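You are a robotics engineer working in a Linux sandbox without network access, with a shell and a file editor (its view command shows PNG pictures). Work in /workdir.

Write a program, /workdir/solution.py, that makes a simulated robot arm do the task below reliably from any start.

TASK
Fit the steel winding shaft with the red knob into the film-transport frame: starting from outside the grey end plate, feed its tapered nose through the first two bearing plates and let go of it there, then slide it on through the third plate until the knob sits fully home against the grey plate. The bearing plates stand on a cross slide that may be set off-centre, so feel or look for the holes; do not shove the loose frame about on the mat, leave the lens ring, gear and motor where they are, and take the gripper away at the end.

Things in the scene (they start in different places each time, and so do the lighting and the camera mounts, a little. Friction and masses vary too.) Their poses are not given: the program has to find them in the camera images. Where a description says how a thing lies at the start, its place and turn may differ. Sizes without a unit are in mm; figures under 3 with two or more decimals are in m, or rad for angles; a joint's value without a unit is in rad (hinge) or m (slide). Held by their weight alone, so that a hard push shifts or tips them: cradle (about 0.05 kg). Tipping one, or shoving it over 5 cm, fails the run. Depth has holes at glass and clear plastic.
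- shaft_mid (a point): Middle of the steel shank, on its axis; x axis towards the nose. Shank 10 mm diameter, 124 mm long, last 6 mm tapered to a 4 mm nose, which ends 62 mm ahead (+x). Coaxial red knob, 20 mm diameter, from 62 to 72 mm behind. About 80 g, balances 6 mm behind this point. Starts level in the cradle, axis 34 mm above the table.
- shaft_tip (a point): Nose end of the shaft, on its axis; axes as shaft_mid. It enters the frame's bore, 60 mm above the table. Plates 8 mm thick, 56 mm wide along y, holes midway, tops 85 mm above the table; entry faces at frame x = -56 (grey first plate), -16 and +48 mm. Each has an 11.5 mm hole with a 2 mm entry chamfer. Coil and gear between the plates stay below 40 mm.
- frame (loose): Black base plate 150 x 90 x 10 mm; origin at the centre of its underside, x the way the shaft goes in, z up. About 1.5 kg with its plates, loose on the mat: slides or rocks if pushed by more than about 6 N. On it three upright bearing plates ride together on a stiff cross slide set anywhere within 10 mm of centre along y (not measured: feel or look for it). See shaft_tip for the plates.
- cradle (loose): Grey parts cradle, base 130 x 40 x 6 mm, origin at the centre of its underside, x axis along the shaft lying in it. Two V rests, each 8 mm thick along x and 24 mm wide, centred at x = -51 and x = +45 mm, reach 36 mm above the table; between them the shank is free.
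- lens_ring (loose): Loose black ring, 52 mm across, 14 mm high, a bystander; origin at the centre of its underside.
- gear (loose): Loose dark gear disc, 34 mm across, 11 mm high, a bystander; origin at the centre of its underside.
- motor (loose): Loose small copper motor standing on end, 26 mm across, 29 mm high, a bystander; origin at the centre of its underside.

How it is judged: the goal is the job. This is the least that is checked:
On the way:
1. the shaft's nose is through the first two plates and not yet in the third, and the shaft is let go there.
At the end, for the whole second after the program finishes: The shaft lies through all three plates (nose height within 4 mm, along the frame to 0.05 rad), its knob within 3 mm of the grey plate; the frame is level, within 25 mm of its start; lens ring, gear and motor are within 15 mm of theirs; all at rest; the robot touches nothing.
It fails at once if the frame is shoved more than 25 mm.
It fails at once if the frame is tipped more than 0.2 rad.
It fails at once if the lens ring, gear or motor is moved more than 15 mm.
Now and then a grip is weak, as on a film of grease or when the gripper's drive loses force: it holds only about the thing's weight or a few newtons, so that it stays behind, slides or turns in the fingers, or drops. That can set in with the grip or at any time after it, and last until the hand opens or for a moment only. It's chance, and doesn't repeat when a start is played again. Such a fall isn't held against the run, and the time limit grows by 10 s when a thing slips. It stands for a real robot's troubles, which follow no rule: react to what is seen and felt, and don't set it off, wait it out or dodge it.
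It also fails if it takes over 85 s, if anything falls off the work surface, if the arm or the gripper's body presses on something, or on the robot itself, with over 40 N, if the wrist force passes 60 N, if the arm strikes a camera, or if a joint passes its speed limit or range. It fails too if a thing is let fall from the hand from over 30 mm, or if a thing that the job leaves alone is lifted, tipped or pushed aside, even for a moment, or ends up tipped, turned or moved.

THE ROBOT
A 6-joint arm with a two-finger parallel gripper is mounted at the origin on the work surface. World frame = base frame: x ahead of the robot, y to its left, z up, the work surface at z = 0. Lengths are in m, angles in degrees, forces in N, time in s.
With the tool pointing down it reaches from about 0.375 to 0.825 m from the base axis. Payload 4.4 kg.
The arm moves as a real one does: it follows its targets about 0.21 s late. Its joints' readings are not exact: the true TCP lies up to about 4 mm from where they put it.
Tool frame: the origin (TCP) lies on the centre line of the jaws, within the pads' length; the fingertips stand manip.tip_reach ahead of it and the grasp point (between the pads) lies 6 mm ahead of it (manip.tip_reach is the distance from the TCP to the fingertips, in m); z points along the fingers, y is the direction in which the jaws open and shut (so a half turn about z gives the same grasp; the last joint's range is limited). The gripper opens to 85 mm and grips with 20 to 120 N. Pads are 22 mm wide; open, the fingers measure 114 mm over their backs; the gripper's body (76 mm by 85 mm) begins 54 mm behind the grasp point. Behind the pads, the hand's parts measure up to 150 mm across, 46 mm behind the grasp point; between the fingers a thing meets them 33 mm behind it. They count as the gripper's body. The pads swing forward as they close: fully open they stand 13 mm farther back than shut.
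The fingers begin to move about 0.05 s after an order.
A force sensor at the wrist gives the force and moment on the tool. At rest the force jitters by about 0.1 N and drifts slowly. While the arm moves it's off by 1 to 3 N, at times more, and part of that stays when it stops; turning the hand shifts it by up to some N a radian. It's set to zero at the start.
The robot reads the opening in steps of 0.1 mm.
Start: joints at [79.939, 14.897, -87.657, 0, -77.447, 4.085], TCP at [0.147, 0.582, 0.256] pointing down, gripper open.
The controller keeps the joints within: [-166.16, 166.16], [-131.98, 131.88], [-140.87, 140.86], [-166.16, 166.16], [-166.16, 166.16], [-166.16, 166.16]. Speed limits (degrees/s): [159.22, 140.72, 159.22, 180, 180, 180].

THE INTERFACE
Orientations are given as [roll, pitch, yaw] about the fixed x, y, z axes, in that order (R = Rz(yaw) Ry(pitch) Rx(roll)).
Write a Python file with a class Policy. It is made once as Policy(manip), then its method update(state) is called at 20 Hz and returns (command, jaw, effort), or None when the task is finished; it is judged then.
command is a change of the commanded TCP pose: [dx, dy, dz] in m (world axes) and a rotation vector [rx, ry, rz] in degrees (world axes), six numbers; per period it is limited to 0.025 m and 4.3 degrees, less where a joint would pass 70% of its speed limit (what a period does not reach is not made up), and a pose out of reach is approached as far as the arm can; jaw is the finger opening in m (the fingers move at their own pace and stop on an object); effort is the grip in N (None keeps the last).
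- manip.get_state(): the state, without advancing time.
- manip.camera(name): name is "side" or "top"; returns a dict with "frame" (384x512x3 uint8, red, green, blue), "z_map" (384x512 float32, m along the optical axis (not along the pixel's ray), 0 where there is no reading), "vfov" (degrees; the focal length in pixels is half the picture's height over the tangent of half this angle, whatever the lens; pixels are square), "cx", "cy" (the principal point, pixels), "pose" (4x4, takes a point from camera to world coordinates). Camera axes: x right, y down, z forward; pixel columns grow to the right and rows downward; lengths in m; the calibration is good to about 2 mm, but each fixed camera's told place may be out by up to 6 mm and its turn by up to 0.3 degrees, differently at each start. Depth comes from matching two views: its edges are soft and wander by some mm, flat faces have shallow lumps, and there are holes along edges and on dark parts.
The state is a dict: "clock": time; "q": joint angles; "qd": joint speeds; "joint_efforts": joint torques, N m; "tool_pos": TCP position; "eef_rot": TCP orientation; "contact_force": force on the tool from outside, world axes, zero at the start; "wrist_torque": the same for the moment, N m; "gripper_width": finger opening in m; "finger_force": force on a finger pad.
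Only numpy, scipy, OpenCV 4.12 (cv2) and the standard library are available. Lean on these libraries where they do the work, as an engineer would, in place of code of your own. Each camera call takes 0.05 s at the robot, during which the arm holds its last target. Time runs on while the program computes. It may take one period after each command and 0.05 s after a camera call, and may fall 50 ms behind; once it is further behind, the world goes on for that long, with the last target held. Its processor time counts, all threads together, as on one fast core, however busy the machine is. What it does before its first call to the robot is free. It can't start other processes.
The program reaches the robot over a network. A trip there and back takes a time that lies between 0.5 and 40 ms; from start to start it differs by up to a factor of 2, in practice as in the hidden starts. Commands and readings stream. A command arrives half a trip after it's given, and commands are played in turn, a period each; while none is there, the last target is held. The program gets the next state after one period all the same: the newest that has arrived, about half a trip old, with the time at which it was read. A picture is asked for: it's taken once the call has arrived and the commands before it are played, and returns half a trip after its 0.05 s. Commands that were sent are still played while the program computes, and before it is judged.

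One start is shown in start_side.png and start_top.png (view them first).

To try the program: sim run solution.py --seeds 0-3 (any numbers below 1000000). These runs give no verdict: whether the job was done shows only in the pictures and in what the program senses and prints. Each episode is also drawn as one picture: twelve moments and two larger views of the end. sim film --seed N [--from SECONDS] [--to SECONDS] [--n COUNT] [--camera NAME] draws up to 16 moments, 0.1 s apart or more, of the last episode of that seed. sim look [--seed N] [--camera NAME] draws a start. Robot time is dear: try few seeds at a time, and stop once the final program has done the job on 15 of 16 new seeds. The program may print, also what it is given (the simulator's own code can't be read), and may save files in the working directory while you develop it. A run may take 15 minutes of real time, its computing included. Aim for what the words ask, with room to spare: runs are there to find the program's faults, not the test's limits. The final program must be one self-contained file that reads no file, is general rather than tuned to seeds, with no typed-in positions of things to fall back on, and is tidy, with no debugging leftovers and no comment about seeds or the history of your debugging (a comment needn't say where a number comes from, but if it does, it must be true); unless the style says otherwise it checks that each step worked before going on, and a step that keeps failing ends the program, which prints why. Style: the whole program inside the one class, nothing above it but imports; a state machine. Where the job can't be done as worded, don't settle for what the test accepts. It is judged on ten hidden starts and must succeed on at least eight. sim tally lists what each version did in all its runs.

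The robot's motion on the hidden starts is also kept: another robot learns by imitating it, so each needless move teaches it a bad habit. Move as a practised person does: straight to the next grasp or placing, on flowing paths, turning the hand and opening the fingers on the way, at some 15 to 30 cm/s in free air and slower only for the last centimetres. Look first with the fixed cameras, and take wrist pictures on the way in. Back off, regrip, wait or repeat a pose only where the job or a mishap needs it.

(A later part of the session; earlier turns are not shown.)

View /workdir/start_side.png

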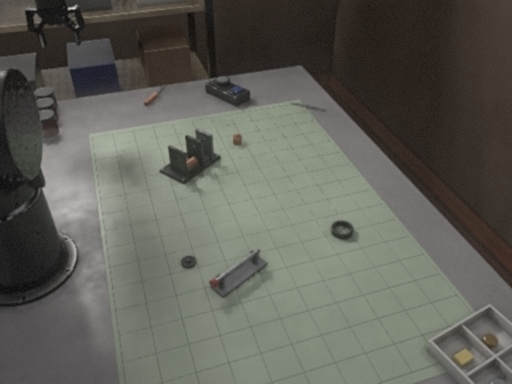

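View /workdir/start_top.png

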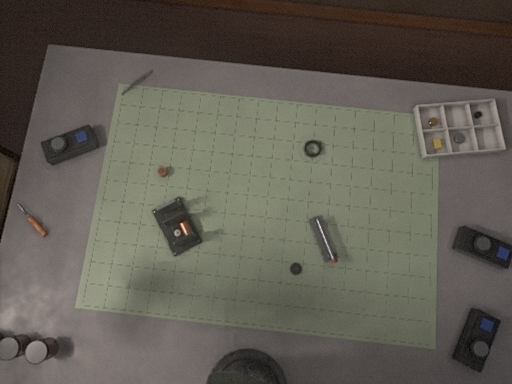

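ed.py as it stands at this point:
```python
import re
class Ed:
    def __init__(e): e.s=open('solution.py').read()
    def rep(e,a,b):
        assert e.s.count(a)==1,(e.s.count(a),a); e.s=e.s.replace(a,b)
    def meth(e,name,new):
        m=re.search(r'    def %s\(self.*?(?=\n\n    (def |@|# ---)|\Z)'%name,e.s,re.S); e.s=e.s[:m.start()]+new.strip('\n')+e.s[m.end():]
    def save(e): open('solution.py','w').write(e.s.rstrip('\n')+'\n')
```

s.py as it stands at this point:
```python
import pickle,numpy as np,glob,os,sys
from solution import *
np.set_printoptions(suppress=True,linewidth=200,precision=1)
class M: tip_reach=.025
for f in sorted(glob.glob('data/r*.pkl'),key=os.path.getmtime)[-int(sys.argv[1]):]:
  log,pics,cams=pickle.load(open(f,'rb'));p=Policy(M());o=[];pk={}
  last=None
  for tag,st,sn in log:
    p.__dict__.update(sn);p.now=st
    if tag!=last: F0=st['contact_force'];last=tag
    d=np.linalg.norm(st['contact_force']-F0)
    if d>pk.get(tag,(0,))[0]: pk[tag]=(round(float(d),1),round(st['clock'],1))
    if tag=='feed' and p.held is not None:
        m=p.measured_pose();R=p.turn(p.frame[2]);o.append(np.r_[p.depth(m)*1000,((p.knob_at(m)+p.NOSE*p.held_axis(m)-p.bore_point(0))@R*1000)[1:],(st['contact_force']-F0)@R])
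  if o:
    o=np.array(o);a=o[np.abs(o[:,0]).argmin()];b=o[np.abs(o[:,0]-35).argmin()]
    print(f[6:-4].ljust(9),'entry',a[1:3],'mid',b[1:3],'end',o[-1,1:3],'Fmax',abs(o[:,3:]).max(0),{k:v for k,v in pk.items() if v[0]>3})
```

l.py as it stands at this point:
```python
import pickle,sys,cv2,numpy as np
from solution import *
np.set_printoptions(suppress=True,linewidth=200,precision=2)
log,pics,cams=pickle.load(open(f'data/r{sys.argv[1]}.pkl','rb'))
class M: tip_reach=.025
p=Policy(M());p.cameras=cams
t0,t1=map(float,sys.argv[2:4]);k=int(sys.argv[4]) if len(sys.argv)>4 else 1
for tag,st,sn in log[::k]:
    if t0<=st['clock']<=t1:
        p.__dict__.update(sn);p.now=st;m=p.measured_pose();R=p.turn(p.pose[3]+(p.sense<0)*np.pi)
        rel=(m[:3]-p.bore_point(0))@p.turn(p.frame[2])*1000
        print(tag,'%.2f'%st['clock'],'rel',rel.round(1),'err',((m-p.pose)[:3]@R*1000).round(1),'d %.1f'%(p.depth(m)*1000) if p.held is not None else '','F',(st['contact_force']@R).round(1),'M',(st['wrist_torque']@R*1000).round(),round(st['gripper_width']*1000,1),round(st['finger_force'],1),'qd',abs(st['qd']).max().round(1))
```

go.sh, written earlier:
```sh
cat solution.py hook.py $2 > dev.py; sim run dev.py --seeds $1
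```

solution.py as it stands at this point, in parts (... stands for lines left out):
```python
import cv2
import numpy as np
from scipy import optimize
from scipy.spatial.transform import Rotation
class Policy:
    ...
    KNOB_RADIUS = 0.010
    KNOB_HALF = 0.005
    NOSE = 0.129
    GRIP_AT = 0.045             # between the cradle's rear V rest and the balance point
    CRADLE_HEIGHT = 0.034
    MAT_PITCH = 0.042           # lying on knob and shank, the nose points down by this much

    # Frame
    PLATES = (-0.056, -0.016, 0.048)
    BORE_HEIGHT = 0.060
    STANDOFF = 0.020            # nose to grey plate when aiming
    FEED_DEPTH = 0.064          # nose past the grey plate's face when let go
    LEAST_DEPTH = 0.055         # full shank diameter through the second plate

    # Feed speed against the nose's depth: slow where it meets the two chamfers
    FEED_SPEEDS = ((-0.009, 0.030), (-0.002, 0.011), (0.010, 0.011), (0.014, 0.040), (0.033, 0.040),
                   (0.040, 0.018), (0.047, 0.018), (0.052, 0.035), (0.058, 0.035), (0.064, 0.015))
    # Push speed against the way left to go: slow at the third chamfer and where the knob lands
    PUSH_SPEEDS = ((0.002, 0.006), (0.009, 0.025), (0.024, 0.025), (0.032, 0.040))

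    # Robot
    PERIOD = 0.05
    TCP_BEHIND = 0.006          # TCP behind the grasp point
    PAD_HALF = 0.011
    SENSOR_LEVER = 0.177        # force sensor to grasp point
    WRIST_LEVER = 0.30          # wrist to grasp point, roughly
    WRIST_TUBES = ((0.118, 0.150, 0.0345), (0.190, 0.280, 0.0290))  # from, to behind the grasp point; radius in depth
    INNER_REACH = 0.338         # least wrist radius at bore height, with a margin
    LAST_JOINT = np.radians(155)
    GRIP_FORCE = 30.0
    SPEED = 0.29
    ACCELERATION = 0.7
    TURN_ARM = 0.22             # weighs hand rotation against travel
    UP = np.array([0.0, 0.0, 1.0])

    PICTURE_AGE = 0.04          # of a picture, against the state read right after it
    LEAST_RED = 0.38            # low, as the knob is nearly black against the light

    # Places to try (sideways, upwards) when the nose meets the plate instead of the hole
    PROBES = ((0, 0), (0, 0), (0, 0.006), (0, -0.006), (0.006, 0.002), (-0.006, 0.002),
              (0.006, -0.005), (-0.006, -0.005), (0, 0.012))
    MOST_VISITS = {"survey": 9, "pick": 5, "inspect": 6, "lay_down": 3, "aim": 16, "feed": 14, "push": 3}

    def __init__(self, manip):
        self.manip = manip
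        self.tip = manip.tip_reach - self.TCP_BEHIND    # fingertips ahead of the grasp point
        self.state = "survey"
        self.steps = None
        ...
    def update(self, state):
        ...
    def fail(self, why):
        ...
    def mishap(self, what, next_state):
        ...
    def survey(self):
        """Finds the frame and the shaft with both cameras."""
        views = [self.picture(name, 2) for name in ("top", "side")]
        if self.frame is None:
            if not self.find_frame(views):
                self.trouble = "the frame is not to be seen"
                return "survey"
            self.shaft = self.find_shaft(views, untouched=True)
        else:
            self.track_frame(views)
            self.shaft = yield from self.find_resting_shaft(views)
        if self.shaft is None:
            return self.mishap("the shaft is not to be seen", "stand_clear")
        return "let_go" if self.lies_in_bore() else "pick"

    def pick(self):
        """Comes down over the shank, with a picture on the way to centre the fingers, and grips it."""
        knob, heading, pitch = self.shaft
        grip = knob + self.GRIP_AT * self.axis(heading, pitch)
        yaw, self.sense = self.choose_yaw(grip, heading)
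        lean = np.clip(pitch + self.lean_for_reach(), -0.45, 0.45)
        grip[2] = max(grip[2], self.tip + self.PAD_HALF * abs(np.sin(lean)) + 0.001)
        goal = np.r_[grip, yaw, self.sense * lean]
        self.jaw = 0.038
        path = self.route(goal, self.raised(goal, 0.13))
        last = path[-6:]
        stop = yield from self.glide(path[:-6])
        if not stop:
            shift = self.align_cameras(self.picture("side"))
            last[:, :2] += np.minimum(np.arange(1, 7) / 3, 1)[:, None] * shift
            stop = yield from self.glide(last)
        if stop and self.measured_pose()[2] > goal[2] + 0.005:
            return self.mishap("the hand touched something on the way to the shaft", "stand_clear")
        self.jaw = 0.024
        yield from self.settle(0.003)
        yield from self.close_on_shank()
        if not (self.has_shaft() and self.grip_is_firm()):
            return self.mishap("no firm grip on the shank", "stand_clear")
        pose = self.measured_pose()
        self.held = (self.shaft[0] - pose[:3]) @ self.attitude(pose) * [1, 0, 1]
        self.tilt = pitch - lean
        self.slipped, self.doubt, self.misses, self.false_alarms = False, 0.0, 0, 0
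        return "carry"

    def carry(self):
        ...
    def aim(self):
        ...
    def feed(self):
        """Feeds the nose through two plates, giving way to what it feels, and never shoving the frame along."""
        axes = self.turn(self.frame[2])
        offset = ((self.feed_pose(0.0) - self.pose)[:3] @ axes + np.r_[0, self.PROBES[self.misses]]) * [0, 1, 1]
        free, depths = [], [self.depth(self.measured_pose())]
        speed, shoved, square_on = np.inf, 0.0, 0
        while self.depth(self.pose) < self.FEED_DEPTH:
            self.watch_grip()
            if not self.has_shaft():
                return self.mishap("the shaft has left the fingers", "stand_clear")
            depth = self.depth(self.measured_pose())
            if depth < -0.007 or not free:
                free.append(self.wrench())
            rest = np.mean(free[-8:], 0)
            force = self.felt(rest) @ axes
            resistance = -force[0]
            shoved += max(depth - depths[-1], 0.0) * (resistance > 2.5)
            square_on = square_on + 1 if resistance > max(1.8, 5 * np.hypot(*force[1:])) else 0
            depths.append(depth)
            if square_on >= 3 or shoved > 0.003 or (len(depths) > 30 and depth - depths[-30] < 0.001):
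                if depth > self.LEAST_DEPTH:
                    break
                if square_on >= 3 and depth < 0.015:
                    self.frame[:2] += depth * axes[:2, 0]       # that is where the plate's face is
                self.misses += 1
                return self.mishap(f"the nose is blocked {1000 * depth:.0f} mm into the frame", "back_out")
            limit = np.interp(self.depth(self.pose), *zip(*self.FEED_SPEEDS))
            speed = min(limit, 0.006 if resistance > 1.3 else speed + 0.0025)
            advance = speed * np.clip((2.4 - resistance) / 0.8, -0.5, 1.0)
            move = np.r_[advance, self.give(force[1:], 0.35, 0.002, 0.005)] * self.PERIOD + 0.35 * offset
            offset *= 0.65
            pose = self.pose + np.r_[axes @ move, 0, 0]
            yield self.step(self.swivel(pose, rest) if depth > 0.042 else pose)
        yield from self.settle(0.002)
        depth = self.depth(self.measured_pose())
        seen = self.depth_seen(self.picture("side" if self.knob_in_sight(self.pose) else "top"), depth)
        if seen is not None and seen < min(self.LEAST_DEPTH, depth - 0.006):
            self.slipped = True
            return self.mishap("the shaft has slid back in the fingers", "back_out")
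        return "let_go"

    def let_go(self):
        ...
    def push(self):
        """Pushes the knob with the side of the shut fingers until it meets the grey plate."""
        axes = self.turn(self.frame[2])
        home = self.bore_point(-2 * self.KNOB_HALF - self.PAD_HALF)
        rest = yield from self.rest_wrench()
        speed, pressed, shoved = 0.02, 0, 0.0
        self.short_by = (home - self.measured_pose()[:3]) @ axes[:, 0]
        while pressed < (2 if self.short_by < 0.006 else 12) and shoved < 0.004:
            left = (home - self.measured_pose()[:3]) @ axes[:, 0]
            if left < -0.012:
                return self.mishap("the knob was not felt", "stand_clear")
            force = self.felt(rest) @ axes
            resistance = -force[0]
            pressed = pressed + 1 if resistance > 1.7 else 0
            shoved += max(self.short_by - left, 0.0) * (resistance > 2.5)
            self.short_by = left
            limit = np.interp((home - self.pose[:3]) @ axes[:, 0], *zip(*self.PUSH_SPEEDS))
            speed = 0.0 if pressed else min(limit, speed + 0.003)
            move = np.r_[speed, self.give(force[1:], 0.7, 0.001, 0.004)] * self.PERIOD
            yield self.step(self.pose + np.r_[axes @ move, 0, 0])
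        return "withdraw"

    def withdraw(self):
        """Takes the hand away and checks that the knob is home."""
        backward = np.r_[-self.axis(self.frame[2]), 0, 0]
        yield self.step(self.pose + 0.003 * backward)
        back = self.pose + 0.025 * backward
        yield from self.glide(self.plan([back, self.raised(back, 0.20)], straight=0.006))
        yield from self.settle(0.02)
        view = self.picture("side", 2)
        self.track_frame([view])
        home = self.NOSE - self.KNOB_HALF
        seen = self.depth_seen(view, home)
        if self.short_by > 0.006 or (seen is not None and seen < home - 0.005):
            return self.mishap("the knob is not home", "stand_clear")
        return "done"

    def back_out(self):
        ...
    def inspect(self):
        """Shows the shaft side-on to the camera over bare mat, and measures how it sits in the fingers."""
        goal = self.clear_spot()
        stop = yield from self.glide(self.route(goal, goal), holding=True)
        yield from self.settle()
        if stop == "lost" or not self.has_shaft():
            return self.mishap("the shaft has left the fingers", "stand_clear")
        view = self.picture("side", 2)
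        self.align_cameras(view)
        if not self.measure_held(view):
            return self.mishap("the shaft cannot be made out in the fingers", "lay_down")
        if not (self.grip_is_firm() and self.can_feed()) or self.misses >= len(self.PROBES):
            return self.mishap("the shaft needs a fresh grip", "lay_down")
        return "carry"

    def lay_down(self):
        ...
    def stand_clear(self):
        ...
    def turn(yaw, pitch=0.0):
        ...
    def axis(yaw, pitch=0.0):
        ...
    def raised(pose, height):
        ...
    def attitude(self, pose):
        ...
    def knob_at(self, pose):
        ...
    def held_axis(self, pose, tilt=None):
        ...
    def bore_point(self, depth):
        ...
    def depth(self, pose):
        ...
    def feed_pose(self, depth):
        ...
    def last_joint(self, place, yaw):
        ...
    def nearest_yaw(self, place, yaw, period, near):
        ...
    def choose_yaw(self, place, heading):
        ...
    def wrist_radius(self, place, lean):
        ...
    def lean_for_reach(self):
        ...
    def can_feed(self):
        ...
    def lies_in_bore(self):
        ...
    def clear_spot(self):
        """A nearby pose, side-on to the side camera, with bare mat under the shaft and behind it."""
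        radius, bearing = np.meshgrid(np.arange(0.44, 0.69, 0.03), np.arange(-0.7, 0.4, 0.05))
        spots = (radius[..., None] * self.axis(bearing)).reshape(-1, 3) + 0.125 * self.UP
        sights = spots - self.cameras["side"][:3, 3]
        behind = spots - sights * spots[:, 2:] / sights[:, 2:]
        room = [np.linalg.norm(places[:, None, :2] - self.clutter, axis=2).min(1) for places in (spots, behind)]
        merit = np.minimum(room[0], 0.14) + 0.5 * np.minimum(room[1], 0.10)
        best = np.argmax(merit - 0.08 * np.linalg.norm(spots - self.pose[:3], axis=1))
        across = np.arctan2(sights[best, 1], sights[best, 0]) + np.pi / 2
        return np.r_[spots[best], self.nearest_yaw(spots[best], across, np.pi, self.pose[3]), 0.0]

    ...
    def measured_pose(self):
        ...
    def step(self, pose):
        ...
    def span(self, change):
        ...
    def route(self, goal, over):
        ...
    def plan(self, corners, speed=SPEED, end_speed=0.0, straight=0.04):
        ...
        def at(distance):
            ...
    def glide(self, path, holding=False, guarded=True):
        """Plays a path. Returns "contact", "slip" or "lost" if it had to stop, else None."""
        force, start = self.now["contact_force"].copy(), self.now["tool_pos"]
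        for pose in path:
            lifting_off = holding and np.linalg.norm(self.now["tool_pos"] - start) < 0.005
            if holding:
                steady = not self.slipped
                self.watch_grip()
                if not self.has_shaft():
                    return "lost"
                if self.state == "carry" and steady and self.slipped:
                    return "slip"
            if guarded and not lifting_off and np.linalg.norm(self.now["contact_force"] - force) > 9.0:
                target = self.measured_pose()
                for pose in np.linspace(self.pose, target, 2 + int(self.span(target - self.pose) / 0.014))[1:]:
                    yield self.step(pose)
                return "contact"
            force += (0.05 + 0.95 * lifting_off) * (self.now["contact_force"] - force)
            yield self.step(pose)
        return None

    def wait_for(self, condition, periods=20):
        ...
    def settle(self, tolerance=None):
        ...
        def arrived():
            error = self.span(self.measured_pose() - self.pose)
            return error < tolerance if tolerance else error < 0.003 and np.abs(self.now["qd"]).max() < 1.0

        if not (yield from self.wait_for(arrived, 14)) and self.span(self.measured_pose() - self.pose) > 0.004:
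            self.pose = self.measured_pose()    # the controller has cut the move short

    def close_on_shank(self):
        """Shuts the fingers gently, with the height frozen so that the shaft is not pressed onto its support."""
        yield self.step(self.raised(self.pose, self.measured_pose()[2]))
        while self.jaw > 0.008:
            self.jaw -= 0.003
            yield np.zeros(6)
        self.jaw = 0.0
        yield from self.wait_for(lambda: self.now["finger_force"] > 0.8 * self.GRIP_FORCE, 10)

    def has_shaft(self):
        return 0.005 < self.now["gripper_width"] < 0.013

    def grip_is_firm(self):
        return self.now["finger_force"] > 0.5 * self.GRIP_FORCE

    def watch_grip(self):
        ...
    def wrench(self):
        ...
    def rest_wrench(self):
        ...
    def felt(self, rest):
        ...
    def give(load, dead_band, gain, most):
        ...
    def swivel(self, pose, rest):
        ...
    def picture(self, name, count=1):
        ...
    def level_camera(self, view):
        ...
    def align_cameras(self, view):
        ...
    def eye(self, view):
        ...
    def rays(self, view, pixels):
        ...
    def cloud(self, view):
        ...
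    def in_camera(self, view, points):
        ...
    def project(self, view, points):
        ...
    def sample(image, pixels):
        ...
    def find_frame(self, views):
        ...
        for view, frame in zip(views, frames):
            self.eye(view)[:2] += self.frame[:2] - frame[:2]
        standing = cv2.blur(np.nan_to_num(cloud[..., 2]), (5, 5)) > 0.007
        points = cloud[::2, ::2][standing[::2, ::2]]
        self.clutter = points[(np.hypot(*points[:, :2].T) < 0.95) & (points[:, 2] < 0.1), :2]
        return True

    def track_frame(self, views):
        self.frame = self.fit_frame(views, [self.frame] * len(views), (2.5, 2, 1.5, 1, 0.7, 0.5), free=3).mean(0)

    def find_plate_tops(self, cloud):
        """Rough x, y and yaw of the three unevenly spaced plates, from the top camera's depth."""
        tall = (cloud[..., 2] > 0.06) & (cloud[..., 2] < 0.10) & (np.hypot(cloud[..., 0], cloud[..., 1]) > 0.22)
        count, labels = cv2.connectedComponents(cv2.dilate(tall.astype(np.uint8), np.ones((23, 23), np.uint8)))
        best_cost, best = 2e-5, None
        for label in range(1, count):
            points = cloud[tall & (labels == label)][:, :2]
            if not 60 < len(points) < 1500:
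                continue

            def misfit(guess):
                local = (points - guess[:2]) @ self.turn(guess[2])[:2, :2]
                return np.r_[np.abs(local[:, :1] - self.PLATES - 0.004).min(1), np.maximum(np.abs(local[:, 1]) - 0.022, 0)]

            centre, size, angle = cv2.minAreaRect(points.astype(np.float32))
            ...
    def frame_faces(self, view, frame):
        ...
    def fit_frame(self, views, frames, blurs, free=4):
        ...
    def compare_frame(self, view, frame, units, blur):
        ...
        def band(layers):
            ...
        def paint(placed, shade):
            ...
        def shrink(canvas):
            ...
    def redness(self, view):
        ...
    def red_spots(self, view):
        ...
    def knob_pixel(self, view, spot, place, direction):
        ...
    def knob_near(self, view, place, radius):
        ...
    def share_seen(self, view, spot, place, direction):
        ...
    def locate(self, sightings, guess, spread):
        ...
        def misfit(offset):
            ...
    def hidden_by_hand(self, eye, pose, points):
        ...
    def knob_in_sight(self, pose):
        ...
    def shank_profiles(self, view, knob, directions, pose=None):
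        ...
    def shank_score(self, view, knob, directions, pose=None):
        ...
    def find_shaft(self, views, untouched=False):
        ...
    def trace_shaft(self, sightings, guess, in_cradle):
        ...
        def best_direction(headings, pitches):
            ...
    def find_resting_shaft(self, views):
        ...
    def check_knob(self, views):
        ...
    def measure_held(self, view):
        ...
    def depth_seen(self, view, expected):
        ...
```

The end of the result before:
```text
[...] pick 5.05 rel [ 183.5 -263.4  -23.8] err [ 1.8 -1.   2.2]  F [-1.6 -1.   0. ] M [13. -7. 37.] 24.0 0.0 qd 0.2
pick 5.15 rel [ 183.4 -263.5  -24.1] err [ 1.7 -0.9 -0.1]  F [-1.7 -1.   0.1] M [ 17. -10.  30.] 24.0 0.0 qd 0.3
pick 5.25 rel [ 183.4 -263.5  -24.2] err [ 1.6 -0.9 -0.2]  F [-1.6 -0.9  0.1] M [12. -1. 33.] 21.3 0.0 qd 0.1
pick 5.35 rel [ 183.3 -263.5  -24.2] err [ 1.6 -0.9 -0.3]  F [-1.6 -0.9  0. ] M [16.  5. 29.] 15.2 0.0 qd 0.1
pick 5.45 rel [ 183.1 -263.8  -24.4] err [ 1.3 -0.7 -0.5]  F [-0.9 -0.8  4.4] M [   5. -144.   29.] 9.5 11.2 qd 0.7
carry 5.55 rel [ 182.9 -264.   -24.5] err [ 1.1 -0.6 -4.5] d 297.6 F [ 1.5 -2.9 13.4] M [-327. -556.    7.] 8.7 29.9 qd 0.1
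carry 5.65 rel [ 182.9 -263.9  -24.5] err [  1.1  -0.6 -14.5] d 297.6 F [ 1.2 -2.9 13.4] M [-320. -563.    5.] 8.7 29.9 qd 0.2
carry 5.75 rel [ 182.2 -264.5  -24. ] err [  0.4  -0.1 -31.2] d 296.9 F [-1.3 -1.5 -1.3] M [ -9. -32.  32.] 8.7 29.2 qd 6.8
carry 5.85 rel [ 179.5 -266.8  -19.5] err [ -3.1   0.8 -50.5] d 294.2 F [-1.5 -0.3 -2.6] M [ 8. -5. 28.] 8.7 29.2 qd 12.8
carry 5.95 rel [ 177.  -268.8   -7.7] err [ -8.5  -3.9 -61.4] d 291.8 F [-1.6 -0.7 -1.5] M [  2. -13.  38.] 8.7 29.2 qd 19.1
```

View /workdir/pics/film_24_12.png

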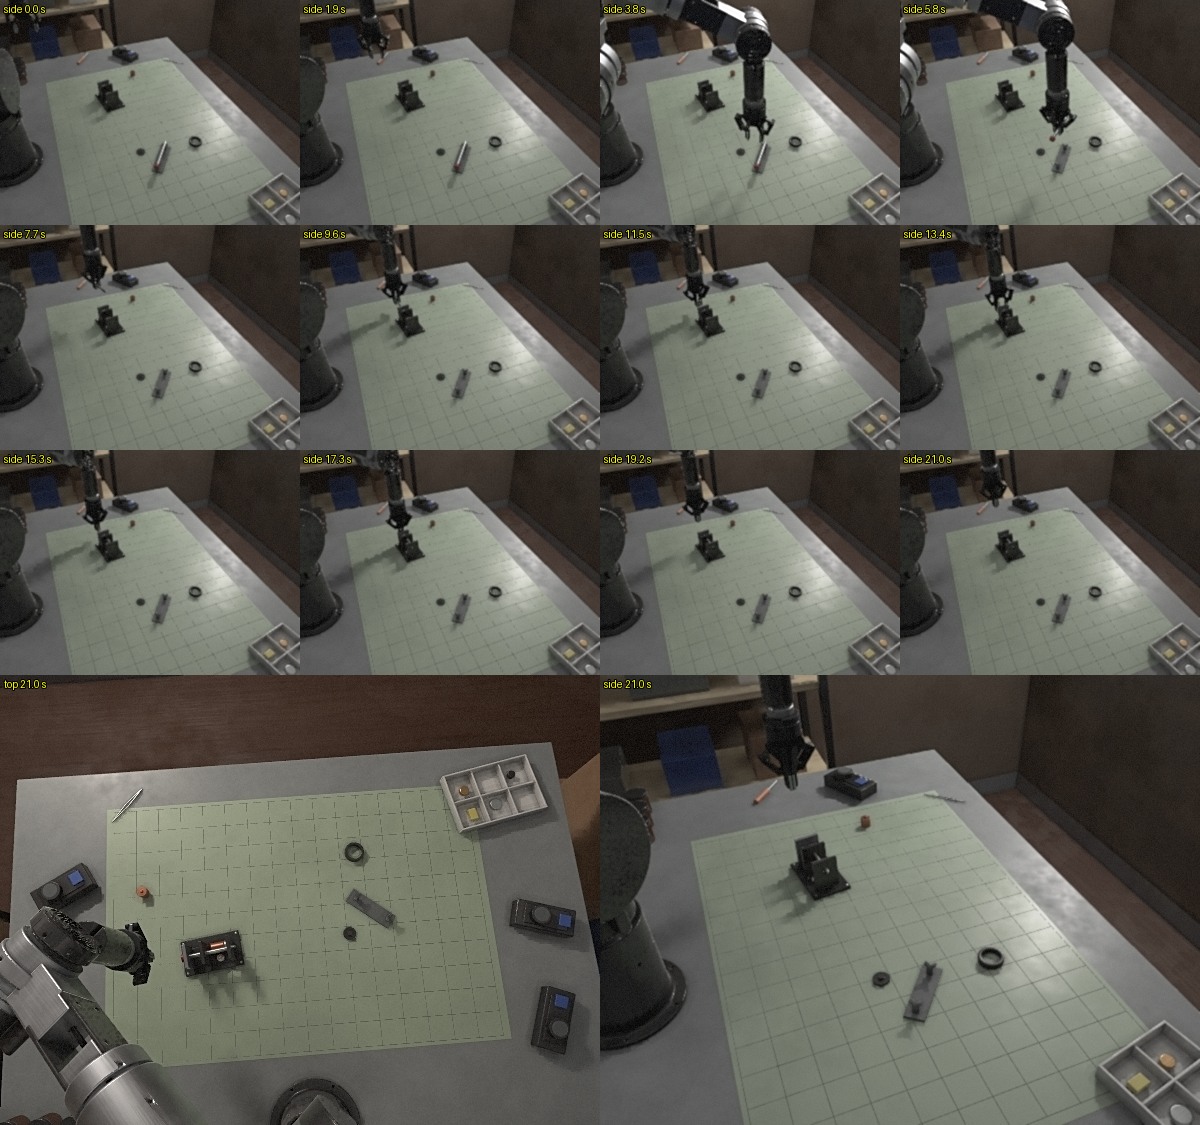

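```bash
cd /workdir; python3 - <<'E'
from ed import Ed
e=Ed()
e.rep("((0.118, 0.150, 0.0345), (0.190, 0.280, 0.0290))","((0.118, 0.150, 0.0362), (0.190, 0.280, 0.0307))")
e.rep("- force) > 9.0","- force) > 12.0")
e.meth('close_on_shank','''
    def close_on_shank(self):
        """Shuts the fingers gently. The lift begins as they meet, so the shaft is not pressed onto its support."""
        yield self.step(self.raised(self.pose, self.measured_pose()[2]))
        while self.jaw > 0.008:
            self.jaw -= 0.003
            yield self.step(self.raised(self.pose, self.pose[2] + 0.001 * (self.jaw < 0.014)))
        self.jaw = 0.0
        yield from self.wait_for(lambda: self.now["finger_force"] > 0.8 * self.GRIP_FORCE, 10)
''')
e.save()
E
mk(){ cat > sab_$1.py <<E
    def sabotage(s,r):
        if s.state=='$2' and s.visits['$2']==1:
            s.k=getattr(s,'k',0)+1
            if $3<=s.k<$3+$4: return r[0],$5,r[2]
        if getattr(s,'k',0)>=$3 and s.state!='$2' and s.k<$3+$4:
            s.k+=1; return r[0],$5,r[2]
        return r
E
}
mk drop carry 22 6 0.03; mk pivot carry 16 5 0.0100; mk late feed 2 6 0.03
cat > sab_aim.py <<'E'
    def check_knob(s,v):
        r=Base.check_knob(s,v); s.held[1]=0.008; return True
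E
sh go.sh 14-14 sab_drop.py; sh go.sh 15-15 sab_pivot.py; sh go.sh 16-16 sab_late.py; sh go.sh 17-17 sab_aim.py; python3 s.py 4
```

```text
seed 14: ran (25.11 s, 0.35 s of it while the program computed)
  peaks (forces smoothed over 0.04 s; joint_speed as a share of its limit): {'wrist_N': 4.24, 'joint_speed': 0.25}
  printed:
      align pick [ 2.4 -4.5]
    6.2 s: the shaft has left the fingers
      frame moved [-0.1 -0.2  0.1]
      align pick [-0.2  0.6]
      align aim [ 1.8 -1.3]
      aim True held [-44.7   0.  -13.5] d [-0.6 -0.9 -0. ] misfit 1.1 n 2 sight True
      depth exp 63.5 seen 64.7 short 0.0
      frame moved [ 0.6  0.7 -0.2]
      depth exp 124.0 seen 122.2 short 0.9
      id 60_629 pick@0.0 carry@5.1 stand_clear@6.2 survey@8.2 pick@8.8 carry@11.6 aim@13.4 feed@13.7 let_go@17.9 push@19.3 withdraw@22.5 done@23.7
seed 14 drawn, picture: /workdir/pics/film_25_14.png
1 run
seed 15: ran (26.69 s, 0.34 s of it while the program computed)
  peaks (forces smoothed over 0.04 s; joint_speed as a share of its limit): {'wrist_N': 3.25, 'joint_speed': 0.48}
  printed:
      align pick [-2.4 -2.2]
    6.1 s: the grip gave way
    7.1 s: the shaft has left the fingers
      frame moved [ 1.  -0.5 -0.1]
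      align pick [-0.2 -1.4]
      align aim [ 1.5 -0.2]
      aim True held [-44.6  -0.  -13.9] d [0. 0. 0.] misfit 0.0 n 0 sight False
      depth exp 63.2 seen None short 0.0
      frame moved [-1.1 -1.4 -0. ]
      depth exp 124.0 seen None short -1.0
      id -97_504 pick@0.0 carry@5.2 inspect@6.1 stand_clear@7.1 survey@9.0 pick@9.6 carry@12.1 aim@14.8 feed@15.2 let_go@19.4 push@20.8 withdraw@24.1 done@25.2
seed 15 drawn, picture: /workdir/pics/film_26_15.png
1 run
seed 16: ran (29.27 s, 0.34 s of it while the program computed)
  peaks (forces smoothed over 0.04 s; joint_speed as a share of its limit): {'wrist_N': 2.96, 'joint_speed': 0.32}
  printed:
      align pick [1.  1.7]
      align aim [ 5.5 -1.9]
      aim True held [45.1 -0.  -1.9] d [ 0. -0. -0.] misfit 0.0 n 0 sight False
    9.7 s: the shaft has left the fingers
      frame moved [ 0.  -0.  -0.1]
      align pick [-0.9  0.1]
      align aim [-0.1 -0.4]
      aim True held [ 44.4  -0.  -13.4] d [-0. -0.  0.] misfit 0.0 n 0 sight False
      depth exp 62.8 seen None short 0.0
      frame moved [-0.8 -2.  -0.2]
      depth exp 124.0 seen None short -1.5
      id -125_461 pick@0.0 carry@5.0 aim@8.9 feed@9.5 stand_clear@9.7 survey@12.1 pick@12.6 carry@15.8 aim@17.4 feed@17.7 let_go@21.8 push@23.3 withdraw@26.6 done@27.8
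seed 16 drawn, picture: /workdir/pics/film_27_16.png
1 run
seed 17: ran (71.53 s, 0.51 s of it while the program computed)
  peaks (forces smoothed over 0.04 s; joint_speed as a share of its limit): {'wrist_N': 3.18, 'joint_speed': 0.35}
  printed:
      align pick [ 2.6 -3.4]
      align aim [ 1.3 -0.2]
    8.9 s: the nose is blocked 3 mm into the frame
      align inspect [-1.9 -0.8]
      measure True [-43.5   0.    0.1] tilt 0.0->-0.1
      align aim [0.9 0.3]
    18.5 s: the nose is blocked 2 mm into the frame
      align aim [ 0.8 -0.3]
    20.7 s: the nose is blocked 2 mm into the frame
      align aim [ 0.3 -0.3]
    22.8 s: the nose is blocked 1 mm into the frame
      align aim [-1.5  0.8]
    24.9 s: the nose is blocked 1 mm into the frame
      align aim [ 0.9 -0.5]
    27.1 s: the nose is blocked 2 mm into the frame
      align aim [-0.1  0.5]
    29.2 s: the nose is blocked 1 mm into the frame
      align aim [-0.1 -0.1]
    32.3 s: the nose is blocked 5 mm into the frame
      align aim [0.  0.1]
    34.4 s: the nose is blocked 2 mm into the frame
      align inspect [-1.1 -0.1]
      measure True [-43.6  -0.    0.3] tilt -0.1->-0.2
    38.7 s: the shaft needs a fresh grip
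      frame moved [-1.  -0.4  4.2]
      align pick [-0.7 -1.6]
      align aim [1.6 1.5]
    52.3 s: the nose is blocked 1 mm into the frame
      align inspect [-0.9  0.1]
      measure True [-45.1   0.  -12.9] tilt 0.0->-0.4
      align aim [ 1.9 -0.7]
    61.8 s: the nose is blocked 2 mm into the frame
      align aim [-0.9  0.5]
    63.9 s: the nose is blocked 1 mm into the frame
      align aim [0.6 0.2]
    66.0 s: the nose is blocked 2 mm into the frame
      align aim [-0.8 -0. ]
    69.0 s: the nose is blocked 4 mm into the frame
      align aim [ 0.5 -0.1]
    Stopped: 'feed' keeps failing (the nose is blocked 4 mm into the frame)
      id 151_509 pick@0.0 carry@4.8 aim@7.2 feed@7.5 back_out@8.9 inspect@9.4 carry@13.1 aim@16.7 feed@17.0 back_out@18.5 aim@19.0 feed@19.3 back_out@20.7 aim@21.1 feed@21.4 back_out@22.8 aim@23.2 feed@23.5 back_out@24.9 aim@25.4 feed@25.7 back_out@27.1 aim@27.6 feed@27.9 back_out@29.2 aim@29.7 feed@30.0 back_out@32.3 aim@32.8 feed@33.0 back_out@34.4 inspect@34.9 lay_down@38.6 stand_clear@40.9 survey@43.3 pick@43.9 carry@46.9 aim@50.6 feed@50.9 back_out@52.3 inspect@52.8 carry@56.6 aim@60.1 feed@60.4 back_out@61.8 aim@62.2 feed@62.5 back_out@63.9 aim@64.4 feed@64.7 back_out@66.0 aim@66.5 feed@66.8 back_out@69.0 aim@69.5 failed@70.0
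seed 17 drawn, picture: /workdir/pics/film_28_17.png
1 run
60_629    entry [-0.   0.9] mid [0.1 0.6] end [0.2 0.5] Fmax [0.7 1.  1. ] {'carry': (4.9, 5.5), 'push': (4.2, 22.4), 'withdraw': (5.7, 23.0)}
-97_504   entry [-0.1  0.4] mid [-0.9  0.9] end [-1.4  0.9] Fmax [1.3 1.7 0.8] {'carry': (4.3, 13.7), 'inspect': (3.2, 6.3), 'push': (3.9, 24.0), 'withdraw': (4.6, 24.9)}
-125_461  entry [-0.2  0.2] mid [-1.3  0.5] end [-1.5  0.5] Fmax [1.1 1.9 0.5] {'pick': (5.3, 2.8), 'carry': (5.8, 7.5), 'let_go': (3.7, 22.5), 'push': (3.6, 26.6), 'withdraw': (4.1, 27.4)}
151_509   entry [-6.   2.7] mid [-6.2 -4.8] end [5.7 2.1] Fmax [3.9 1.  1. ] {'carry': (4.6, 50.5), 'feed': (4.1, 32.2), 'back_out': (4.2, 69.3), 'inspect': (4.1, 37.4)}
```

```bash
cd /workdir; python3 l.py 151_509 21.9 23.1 | tail -14; echo; python3 l.py 151_509 31 32.5; echo;  python3 l.py 151_509 67.8 69.1; python3 l.py 151_509 9.3 17 8 | cut -c1-60
```

```text
feed 22.44 rel [-85.5  -8.8  -8.7] err [-3.6 -0.8  2. ] d -3.1 F [ 0.4  1.4 -0.5] M [-65.  25.  -1.] 8.7 29.3 qd 2.2
feed 22.49 rel [-84.7  -8.8  -9. ] err [-3.4 -0.8  1.7] d -2.3 F [ 0.3  1.2 -0.3] M [-55.  25.  -7.] 8.7 29.3 qd 2.2
feed 22.54 rel [-84.   -8.6  -9.5] err [-3.2 -0.6  1.3] d -1.5 F [ 0.2  1.6 -0.2] M [-63.  20.   6.] 8.7 29.3 qd 2.1
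feed 22.59 rel [-83.1  -8.4  -9.9] err [-2.9 -0.4  0.8] d -0.7 F [ 0.2  1.4 -0.6] M [-57.  24.  -6.] 8.7 29.3 qd 1.8
feed 22.64 rel [-82.4  -8.3 -10.3] err [-2.8 -0.3  0.4] d -0.0 F [ 0.3  1.1 -0.7] M [-56.  19.  -3.] 8.7 29.3 qd 1.8
feed 22.69 rel [-81.8  -8.2 -10.6] err [-2.  -0.2  0.1] d 0.6 F [-2.8  1.2 -0.5] M [-77. 590. -11.] 8.7 29.3 qd 1.6
feed 22.74 rel [-81.4  -8.3 -10.6] err [-1.5 -0.3  0.1] d 1.0 F [-2.2  1.2 -0.5] M [-91. 493. -16.] 8.7 29.3 qd 1.8
back_out 22.79 rel [-82.4  -8.3 -10.6] err [-0.1 -0.3  0.2] d 0.0 F [-2.2  0.9 -0.5] M [-112.  479.  -19.] 8.7 29.3 qd 1.7
back_out 22.84 rel [-82.   -8.3 -10.4] err [ 2.4 -0.3  0.4] d 0.4 F [-1.9  0.8 -0.6] M [-107.  489.  -20.] 8.7 29.3 qd 1.1
back_out 22.89 rel [-81.7  -8.4 -10.1] err [ 5.9 -0.4  0.6] d 0.7 F [-1.9  1.3 -0.8] M [-98. 497. -21.] 8.7 29.3 qd 0.8
back_out 22.94 rel [-81.7  -8.4  -9.9] err [ 9.1 -0.4  0.9] d 0.7 F [-1.3  1.3 -0.5] M [-70. 355.  -1.] 8.7 29.3 qd 0.2
back_out 22.99 rel [-81.7  -8.4  -9.9] err [12.3 -0.4  0.8] d 0.7 F [-1.4  1.2 -0.7] M [-72. 374.  -8.] 8.7 29.3 qd 0.1
back_out 23.04 rel [-81.7  -8.4  -9.9] err [15.4 -0.4  0.8] d 0.7 F [-1.3  1.4 -0.8] M [-58. 366.  -5.] 8.7 29.3 qd 0.2
back_out 23.09 rel [-82.2  -8.8  -9.7] err [17.5 -0.8  1. ] d 0.2 F [ 1.4  1.6 -0.9] M [-51. -20.   5.] 8.7 29.3 qd 4.1

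feed 31.00 rel [-85.7 -13.8 -10.1] err [-3.   0.2  1.6] d -2.4 F [ 0.1  1.  -0.9] M [-45.   2.  -4.] 8.7 29.3 qd 1.9
feed 31.05 rel [-85.2 -13.9 -10.3] err [-3.   0.1  1.4] d -1.9 F [-0.2  1.  -0.9] M [-51.   2. -16.] 8.7 29.3 qd 1.5
feed 31.10 rel [-84.7 -14.  -10.6] err [-3.  -0.   1.1] d -1.4 F [-0.   1.3 -0.8] M [-57.  12. -20.] 8.7 29.3 qd 1.5
feed 31.15 rel [-84.1 -14.  -10.8] err [-3.1 -0.1  0.9] d -0.8 F [ 0.1  1.2 -1. ] M [-53.  11.  -9.] 8.7 29.3 qd 1.7
feed 31.20 rel [-83.5 -14.  -11. ] err [-3.  -0.1  0.7] d -0.2 F [ 0.3  1.2 -0.9] M [-55.  27.  -2.] 8.7 29.3 qd 1.8
feed 31.25 rel [-82.9 -14.  -11.3] err [-2.9 -0.   0.5] d 0.4 F [ 0.1  1.3 -0.5] M [-48.   9.   1.] 8.7 29.3 qd 2.2
feed 31.30 rel [-82.3 -14.  -11.4] err [-2.8  0.   0.4] d 1.0 F [ 0.3  1.2 -0.6] M [-54.  45.  -1.] 8.7 29.3 qd 2.0
feed 31.35 rel [-81.9 -14.  -11.3] err [-2.5 -0.1  0.4] d 1.4 F [-1.9  1.  -0.8] M [-80. 457.  -9.] 8.7 29.3 qd 1.8
feed 31.40 rel [-81.4 -14.1 -11.2] err [-2.1 -0.1  0.5] d 1.9 F [-2.2  1.  -0.7] M [-95. 519. -22.] 8.7 29.3 qd 1.7
feed 31.45 rel [-80.9 -14.1 -11. ] err [-1.4 -0.2  0.7] d 2.4 F [-2.4  1.1 -0.8] M [-125.  520.  -21.] 8.7 29.3 qd 1.8
feed 31.50 rel [-80.5 -14.2 -10.9] err [-0.9 -0.2  0.9] d 2.8 F [-2.3  0.9 -0.8] M [-126.  516.  -29.] 8.7 29.3 qd 1.2
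feed 31.55 rel [-80.1 -14.2 -10.8] err [-0.6 -0.2  1. ] d 3.2 F [-2.   1.  -0.8] M [-129.  507.  -38.] 8.7 29.3 qd 0.9
feed 31.60 rel [-79.9 -14.2 -10.7] err [-0.4 -0.2  1.1] d 3.4 F [-2.2  1.2 -0.9] M [-107.  494.  -27.] 8.7 29.3 qd 0.3
feed 31.65 rel [-79.8 -14.3 -10.7] err [-0.3 -0.2  1.1] d 3.5 F [-2.1  1.1 -0.9] M [-101.  508.  -18.] 8.7 29.3 qd 0.2
feed 31.70 rel [-79.7 -14.3 -10.7] err [-0.2 -0.2  1.2] d 3.6 F [-2.1  1.3 -1. ] M [-70. 489.  -4.] 8.7 29.3 qd 0.1
feed 31.75 rel [-79.8 -14.2 -10.7] err [-0.3 -0.2  1.2] d 3.5 F [-2.1  1.2 -0.8] M [-59. 480.  -9.] 8.7 29.3 qd 0.2
feed 31.80 rel [-79.8 -14.2 -10.7] err [-0.3 -0.2  1.2] d 3.5 F [-2.   1.3 -0.9] M [-52. 463.   1.] 8.7 29.3 qd 0.2
feed 31.85 rel [-79.8 -14.3 -10.7] err [-0.4 -0.2  1.2] d 3.5 F [-1.9  1.4 -1. ] M [-56. 448.   2.] 8.7 29.3 qd 0.2
feed 31.90 rel [-79.8 -14.3 -10.7] err [-0.5 -0.3  1.2] d 3.5 F [-1.9  1.3 -0.9] M [-54. 411.  -4.] 8.7 29.3 qd 0.1
feed 31.95 rel [-79.8 -14.3 -10.7] err [-0.7 -0.3  1.2] d 3.5 F [-1.6  1.4 -0.7] M [-63. 395.  -5.] 8.7 29.3 qd 0.1
feed 32.00 rel [-79.8 -14.3 -10.7] err [-0.9 -0.3  1.2] d 3.5 F [-1.4  1.3 -0.8] M [-67. 364.  -7.] 8.7 29.3 qd 0.1
feed 32.05 rel [-79.8 -14.3 -10.8] err [-1.2 -0.3  1.2] d 3.5 F [-1.2  1.3 -0.7] M [-56. 317.   2.] 8.7 29.3 qd 0.1
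feed 32.10 rel [-79.8 -14.3 -10.7] err [-1.7 -0.3  1.2] d 3.5 F [-0.9  1.4 -0.7] M [-58. 262.   2.] 8.7 29.3 qd 0.2
feed 32.15 rel [-79.8 -14.3 -10.7] err [-2.3 -0.3  1.2] d 3.5 F [-1.   1.2 -0.5] M [-67. 233.  -4.] 8.7 29.3 qd 0.6
feed 32.20 rel [-79.6 -14.3 -11. ] err [-1.9 -0.3  1. ] d 3.7 F [-3.2  0.9 -0.2] M [-96. 596. -23.] 8.7 29.3 qd 1.0
feed 32.25 rel [-79.1 -14.2 -11.4] err [-1.3 -0.2  0.6] d 4.2 F [-3.   0.8 -0.2] M [-142.  522.  -44.] 8.7 29.4 qd 1.2
back_out 32.30 rel [-83.3 -14.1 -11.9] err [ 0.3 -0.1  0.1] d 0.0 F [-2.4  0.7 -0.3] M [-122.  469.  -35.] 8.7 29.4 qd 1.4
back_out 32.35 rel [-82.6 -13.9 -12.4] err [ 3.   0.1 -0.4] d 0.7 F [-2.1  0.6 -0.4] M [-119.  451.  -35.] 8.7 29.4 qd 1.1
back_out 32.40 rel [-82.2 -13.8 -12.7] err [ 6.5  0.2 -0.7] d 1.1 F [-2.   0.7 -0.3] M [-127.  432.  -32.] 8.7 29.4 qd 0.5
back_out 32.45 rel [-82.2 -13.7 -12.7] err [ 9.8  0.3 -0.7] d 1.1 F [-2.1  1.1 -0. ] M [-107.  394.  -27.] 8.7 29.4 qd 0.1
back_out 32.50 rel [-82.2 -13.7 -12.7] err [12.9  0.3 -0.8] d 1.1 F [-2.   0.9 -0.1] M [-116.  387.  -25.] 8.7 29.4 qd 0.1

feed 67.80 rel [-84.4  -1.    8.6] err [-2.5  1.  -0.2] d -1.9 F [ 0.   1.1 -0.7] M [-62.   6.  -2.] 8.3 31.1 qd 2.1
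feed 67.85 rel [-83.7  -1.3   8.6] err [-2.4  0.7 -0.2] d -1.2 F [ 0.2  1.3 -0.6] M [-71.  14.   3.] 8.3 31.1 qd 2.0
feed 67.90 rel [-83.1  -1.6   8.7] err [-2.3  0.4 -0. ] d -0.6 F [ 0.3  1.2 -0.5] M [-67.  14.  -1.] 8.3 31.1 qd 1.9
feed 67.95 rel [-82.6  -1.8   8.9] err [-2.4  0.2  0.2] d -0.2 F [ 0.6  1.2 -0.5] M [-58.  20.  -0.] 8.3 31.2 qd 1.8
feed 68.00 rel [-82.2  -2.    9.1] err [-2.5 -0.   0.4] d 0.3 F [ 0.2  1.3 -0.5] M [-52.  17.  -3.] 8.3 31.1 qd 1.6
feed 68.05 rel [-81.8  -2.2   9.3] err [-2.1 -0.2  0.6] d 0.6 F [-2.3  1.6 -0.5] M [  3. 527.  36.] 8.3 31.2 qd 1.6
feed 68.10 rel [-81.5  -2.3   9.5] err [-1.6 -0.4  0.8] d 0.9 F [-2.6  1.5 -0.7] M [  7. 568.  25.] 8.3 31.2 qd 1.6
feed 68.15 rel [-81.1  -2.4   9.6] err [-1.  -0.4  0.9] d 1.4 F [-2.5  1.1 -1.1] M [-47. 554.  -5.] 8.3 31.1 qd 1.6
feed 68.20 rel [-80.6  -2.4   9.6] err [-0.5 -0.4  1. ] d 1.9 F [-2.4  1.  -0.9] M [-66. 543.  -7.] 8.3 31.1 qd 1.4
feed 68.25 rel [-80.2  -2.4   9.6] err [-0.1 -0.4  1. ] d 2.2 F [-2.2  1.  -0.8] M [-67. 542.  -8.] 8.3 31.1 qd 0.9
feed 68.30 rel [-80.   -2.4   9.6] err [ 0.1 -0.4  1. ] d 2.4 F [-2.3  1.1 -0.9] M [-63. 531.  -8.] 8.3 31.1 qd 0.3
feed 68.35 rel [-80.   -2.4   9.6] err [ 0.2 -0.4  1. ] d 2.4 F [-2.2  0.9 -1. ] M [-54. 525.  -4.] 8.3 31.1 qd 0.1
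feed 68.40 rel [-80.   -2.4   9.6] err [ 0.1 -0.4  1.1] d 2.4 F [-2.1  1.1 -1.1] M [-48. 517.   0.] 8.3 31.1 qd 0.3
feed 68.45 rel [-80.1  -2.4   9.6] err [ 0.1 -0.4  1.1] d 2.4 F [-2.1  0.9 -0.9] M [-39. 499.   8.] 8.3 31.1 qd 0.2
feed 68.50 rel [-80.   -2.4   9.6] err [ 0.  -0.4  1.1] d 2.4 F [-2.   1.2 -0.9] M [-24. 482.   8.] 8.3 31.1 qd 0.3
feed 68.55 rel [-80.1  -2.4   9.6] err [-0.1 -0.4  1.1] d 2.4 F [-1.9  1.2 -0.9] M [-16. 461.  12.] 8.3 31.1 qd 0.2
feed 68.60 rel [-80.1  -2.4   9.6] err [-0.3 -0.5  1.2] d 2.4 F [-1.7  1.2 -0.9] M [  4. 439.  21.] 8.3 31.1 qd 0.2
feed 68.65 rel [-80.1  -2.4   9.6] err [-0.5 -0.5  1.2] d 2.4 F [-1.6  1.3 -0.8] M [  3. 412.  21.] 8.3 31.1 qd 0.2
feed 68.70 rel [-80.1  -2.4   9.6] err [-0.8 -0.5  1.2] d 2.4 F [-1.3  1.3 -0.9] M [  5. 374.  25.] 8.3 31.1 qd 0.3
feed 68.75 rel [-80.1  -2.5   9.6] err [-1.2 -0.5  1.2] d 2.3 F [-0.9  1.2 -1. ] M [-21. 325.  15.] 8.3 31.1 qd 0.3
feed 68.80 rel [-80.1  -2.5   9.6] err [-1.8 -0.6  1.3] d 2.3 F [-0.8  1.2 -0.9] M [-20. 251.   9.] 8.3 31.1 qd 0.2
feed 68.85 rel [-80.2  -2.5   9.6] err [-2.4 -0.6  1.3] d 2.3 F [-0.6  1.1 -0.7] M [-32. 209.  14.] 8.3 31.1 qd 1.2
feed 68.90 rel [-80.   -2.4   9.3] err [-2.1 -0.5  1. ] d 2.4 F [-2.5  1.  -0.5] M [-76. 508. -24.] 8.3 31.2 qd 1.1
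feed 68.95 rel [-79.6  -2.3   8.8] err [-1.5 -0.4  0.5] d 2.9 F [-3.3  0.8 -0.1] M [-96. 603. -23.] 8.3 31.2 qd 1.3
back_out 69.00 rel [-78.8  -2.1   8.2] err [ 0.2 -0.2 -0.1] d 3.7 F [-2.6  0.7  0.3] M [-94. 531. -17.] 8.3 31.2 qd 1.6
back_out 69.05 rel [-77.9  -1.9   7.7] err [ 3.2 -0.  -0.6] d 4.6 F [-2.   0.9 -0.3] M [-102.  471.  -11.] 8.3 31.2 qd 1.5
back_out 69.10 rel [-77.4  -1.8   7.5] err [ 6.8  0.  -0.8] d 5.0 F [-1.9  0.9 -0.2] M [-112.  464.  -23.] 8.3 31.2 qd 0.8
inspect 9.43 rel [-96.2 -11.4   3.3] err [ 7.1 -3.4 -0.9] d 
inspect 9.83 rel [-99.4  -5.9  14.8] err [  6.1  -4.3 -35.5]
inspect 10.23 rel [-116.4    9.1   65.5] err [ 24.  -34.6   
inspect 10.63 rel [-132.2   67.6   72.8] err [ 39.4 -17.7   
inspect 11.03 rel [-147.6  128.5   74. ] err [41.6  5.8  9. 
inspect 11.43 rel [-163.6  188.8   74. ] err [32.2 26.1  9. 
inspect 11.83 rel [-177.3  249.3   74. ] err [11.7 39.4  9. 
inspect 12.23 rel [-196.6  308.3   74.5] err [-3.1 33.4  9.5
inspect 12.63 rel [-207.3  348.1   74. ] err [0.4 7.9 9. ] d
inspect 13.03 rel [-206.6  355.1   66.5] err [0.  0.9 1.5] d
carry 13.62 rel [-206.4  354.4   67.4] err [  0.9  -9.7 -11.
carry 14.03 rel [-206.8  331.7   84.5] err [ -5.5 -43.9   4.
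carry 14.43 rel [-187.4  274.5   84.7] err [-29.2 -33.7   4.
carry 14.82 rel [-170.5  215.9   84.9] err [-41.9 -14.5   4.
carry 15.22 rel [-153.3  157.3   84.8] err [-43.3   8.7   4.
carry 15.62 rel [-134.7   99.6   84.8] err [-31.9  30.8   9.
carry 16.09 rel [-115.6   36.    74.7] err [-10.   29.5  19.
carry 16.49 rel [-110.1    3.3   45.4] err [-4.6  3.3 38.1] 
aim 16.89 rel [-105.1    1.2    2. ] err [0.4 1.2 2.2] d -19
```

```bash
cd /workdir; python3 - <<'E'
from ed import Ed
e=Ed()
e.rep("(resistance > 2.5)\n            square_on = square_on + 1 if resistance > max(1.8, 5 * np.hypot(*force[1:])) else 0","(resistance > self.SHOVE)\n            square_on = square_on + 1 if resistance > max(1.5, 3.5 * np.hypot(*force[1:])) else 0")
e.rep("if square_on >= 3 or shoved > 0.003","if square_on >= 3 or shoved > 0.004")
e.rep("""            speed = min(limit, 0.006 if resistance > 1.3 else speed + 0.0025)
            advance = speed * np.clip((2.4 - resistance) / 0.8, -0.5, 1.0)
""","""            if self.misses and -0.007 < depth < 0.004:
                limit = 0.006
            speed = min(limit, 0.006 if resistance > 1.3 else speed + 0.0025)
            advance = speed * np.clip((self.SHOVE - resistance) / 0.6, -1.0, 1.0)
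            if square_on >= 2:
                advance = -(self.depth(self.pose) - depth) / self.PERIOD    # take back the lag
""")
e.rep("(resistance > 2.5)","(resistance > self.SHOVE)")
e.rep("resistance > 1.7 else 0","resistance > 1.4 else 0")
e.rep("    LEAST_DEPTH =","    SHOVE = 2.1                 # a push above this may slide the frame\n    LEAST_DEPTH =")
e.rep("""((0, 0), (0, 0), (0, 0.006), (0, -0.006), (0.006, 0.002), (-0.006, 0.002),
              (0.006, -0.005), (-0.006, -0.005), (0, 0.012))""","((0, 0), (0, 0), (0, 0.006), (0, -0.006), (0.006, 0), (-0.006, 0))")
e.rep('"aim": 16, "feed": 14','"aim": 14, "feed": 10')
e.meth('track_frame','''
    def track_frame(self, views):
        """Follows small moves of the frame, in those views in which the arm does not hide it."""
        grid = np.stack(np.meshgrid(np.linspace(-0.07, 0.07, 9), (-0.04, 0, 0.04), (0.01, 0.08)), -1).reshape(-1, 3)
        points = grid @ self.turn(self.frame[2]).T + np.r_[self.frame[:2], 0]
        clear = []
        for view in views:
            depth = self.sample(view["depth"].astype(np.float32), np.rint(self.project(view, points))[None])[0]
            if np.mean(depth < self.in_camera(view, points)[:, 2] - 0.14) < 0.12:
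                clear.append(view)
        if clear:
            self.frame = self.fit_frame(clear, [self.frame] * len(clear), (2.5, 2, 1.5, 1, 0.7, 0.5), free=3).mean(0)
''')
e.rep("""        self.align_cameras(view)
        if not self.measure_held""","""        self.align_cameras(view)
        if self.misses:
            self.track_frame([view, self.picture("top", 2)])
        if not self.measure_held""")
e.rep("np.arange(-0.7, 0.4, 0.05)","np.arange(-0.7, 0.6, 0.05)")
e.rep("np.minimum(room[0], 0.14) + 0.5 * np.minimum(room[1], 0.10)","np.minimum(room[0], 0.12) + 0.5 * np.minimum(room[1], 0.09)")
e.rep("merit - 0.08 *","merit - 0.1 *")
e.save()
E
cat > sab_aim.py <<'E'
    def find_frame(s,v):
        r=Base.find_frame(s,v); s.frame[:2]+=0.008*s.turn(s.frame[2])[:2,1]; return r
    def track_frame(s,v): pass
E
sed -i 's/0.0100/0.0099/; s/16+5/16+6/g' sab_pivot.py
sh go.sh 17-17 sab_aim.py;  sh go.sh 18-19 sab_pivot.py; python3 s.py 3
```

```text
seed 17: ran (35.02 s, 0.17 s of it while the program computed)
  peaks (forces smoothed over 0.04 s; joint_speed as a share of its limit): {'wrist_N': 3.02, 'joint_speed': 0.32}
  printed:
      align pick [ 2.5 -3.2]
      align aim [ 2.1 -0.6]
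      aim True held [-45.3  -0.   -1. ] d [-0.7 -1.6  1.4] misfit 5.5 n 1 sight True
    9.0 s: the nose is blocked 4 mm into the frame
      align inspect [-0.9 -0.4]
      measure True [-45.3   0.    2.9] tilt 0.0->5.0
      align aim [-0.5  0.6]
      aim True held [-45.3   0.    2.9] d [ 0.  -0.1  0.1] misfit 0.0 n 1 sight True
    14.1 s: the nose is blocked -0 mm into the frame
      align aim [ 0.1 -0.5]
      aim True held [-45.3  -0.1   3. ] d [-0.2  0.   0. ] misfit 0.0 n 1 sight True
    16.8 s: the nose is blocked 1 mm into the frame
      align aim [ 0.5 -0.4]
      aim True held [-45.5  -0.1   3. ] d [-0.5 -0.   0.1] misfit 0.0 n 1 sight True
    20.3 s: the nose is blocked 1 mm into the frame
      align aim [-1.3  0.9]
      aim True held [-46.   -0.2   3.1] d [ 1.1 -0.1  0. ] misfit 0.2 n 1 sight True
    22.5 s: the nose is blocked 0 mm into the frame
      align aim [-0.1 -0.4]
      aim True held [-44.9  -0.3   3.1] d [ 0.   0.1 -0.2] misfit 0.0 n 1 sight True
      depth exp 63.1 seen 63.2 short 0.0
      depth exp 124.0 seen 125.4 short 1.1
      id 151_505 pick@0.0 carry@4.8 aim@7.2 feed@7.5 back_out@9.0 inspect@9.4 carry@10.9 aim@12.4 feed@12.7 back_out@14.1 aim@14.5 feed@15.2 back_out@16.8 aim@17.2 feed@17.9 back_out@20.3 aim@20.7 feed@21.0 back_out@22.5 aim@22.9 feed@23.3 let_go@28.1 push@29.6 withdraw@32.4 done@33.6
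seed 17 drawn, picture: /workdir/pics/film_29_17.png
1 run
seed 18: ran (23.17 s, 0.29 s of it while the program computed)
  peaks (forces smoothed over 0.04 s; joint_speed as a share of its limit): {'wrist_N': 2.82, 'joint_speed': 0.35}
  printed:
      align pick [-1.5 -3.3]
    5.7 s: the grip gave way
      align inspect [-0.7  0.4]
      measure True [-45.2   0.   -0.1] tilt 0.0->0.4
      align aim [-0.  -0.8]
      aim True held [-45.2   0.   -0.1] d [-0.8 -0.1 -0.2] misfit 0.1 n 1 sight True
      depth exp 63.2 seen 63.4 short 0.0
      frame moved [-0.2  0.4  0.1]
      depth exp 124.0 seen 123.9 short -2.0
      id 115_610 pick@0.0 carry@4.9 inspect@5.7 carry@8.0 aim@11.1 feed@11.5 let_go@15.7 push@17.2 withdraw@20.5 done@21.7
seed 19: ran (21.97 s, 0.2 s of it while the program computed)
  peaks (forces smoothed over 0.04 s; joint_speed as a share of its limit): {'wrist_N': 5.83, 'joint_speed': 0.48}
  printed:
      align pick [-4.  -2.4]
    6.3 s: the grip gave way
      align inspect [ 1.4 -0.9]
      measure True [-47.3  -0.   -0.9] tilt 0.0->-0.2
      align aim [ 1.4 -0.4]
      aim True held [-47.3  -0.   -0.9] d [ 0.5 -0.7 -0.5] misfit 0.5 n 2 sight True
      depth exp 62.8 seen 63.1 short 0.0
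      frame moved [ 0.7  0.9 -0.1]
      depth exp 124.0 seen 125.6 short 1.9
      id 62_542 pick@0.0 carry@5.4 inspect@6.3 carry@8.1 aim@10.4 feed@10.7 let_go@14.8 push@16.3 withdraw@19.4 done@20.6
seed 18 drawn, picture: /workdir/pics/film_31_18.png
seed 19 drawn, picture: /workdir/pics/film_31_19.png
2 run
151_505   entry [5.8 0.7] mid [-8.4  0.8] end [-8.8  0.9] Fmax [3.5 2.  0.9] {'feed': (3.6, 16.7), 'back_out': (3.9, 14.4), 'withdraw': (3.6, 33.5)}
62_542    entry [-0.3  0.9] mid [0.2 0.5] end [0.1 0.5] Fmax [0.8 0.5 0.5] {'carry': (5.1, 6.1), 'inspect': (3.2, 6.5), 'push': (7.2, 17.1), 'withdraw': (5.1, 19.7)}
115_610   entry [0.1 0. ] mid [-1.4  1.7] end [-1.5  1.8] Fmax [1.8 1.5 0.9] {'carry': (4.2, 5.3), 'push': (3.3, 20.4), 'withdraw': (4.2, 21.3)}
```

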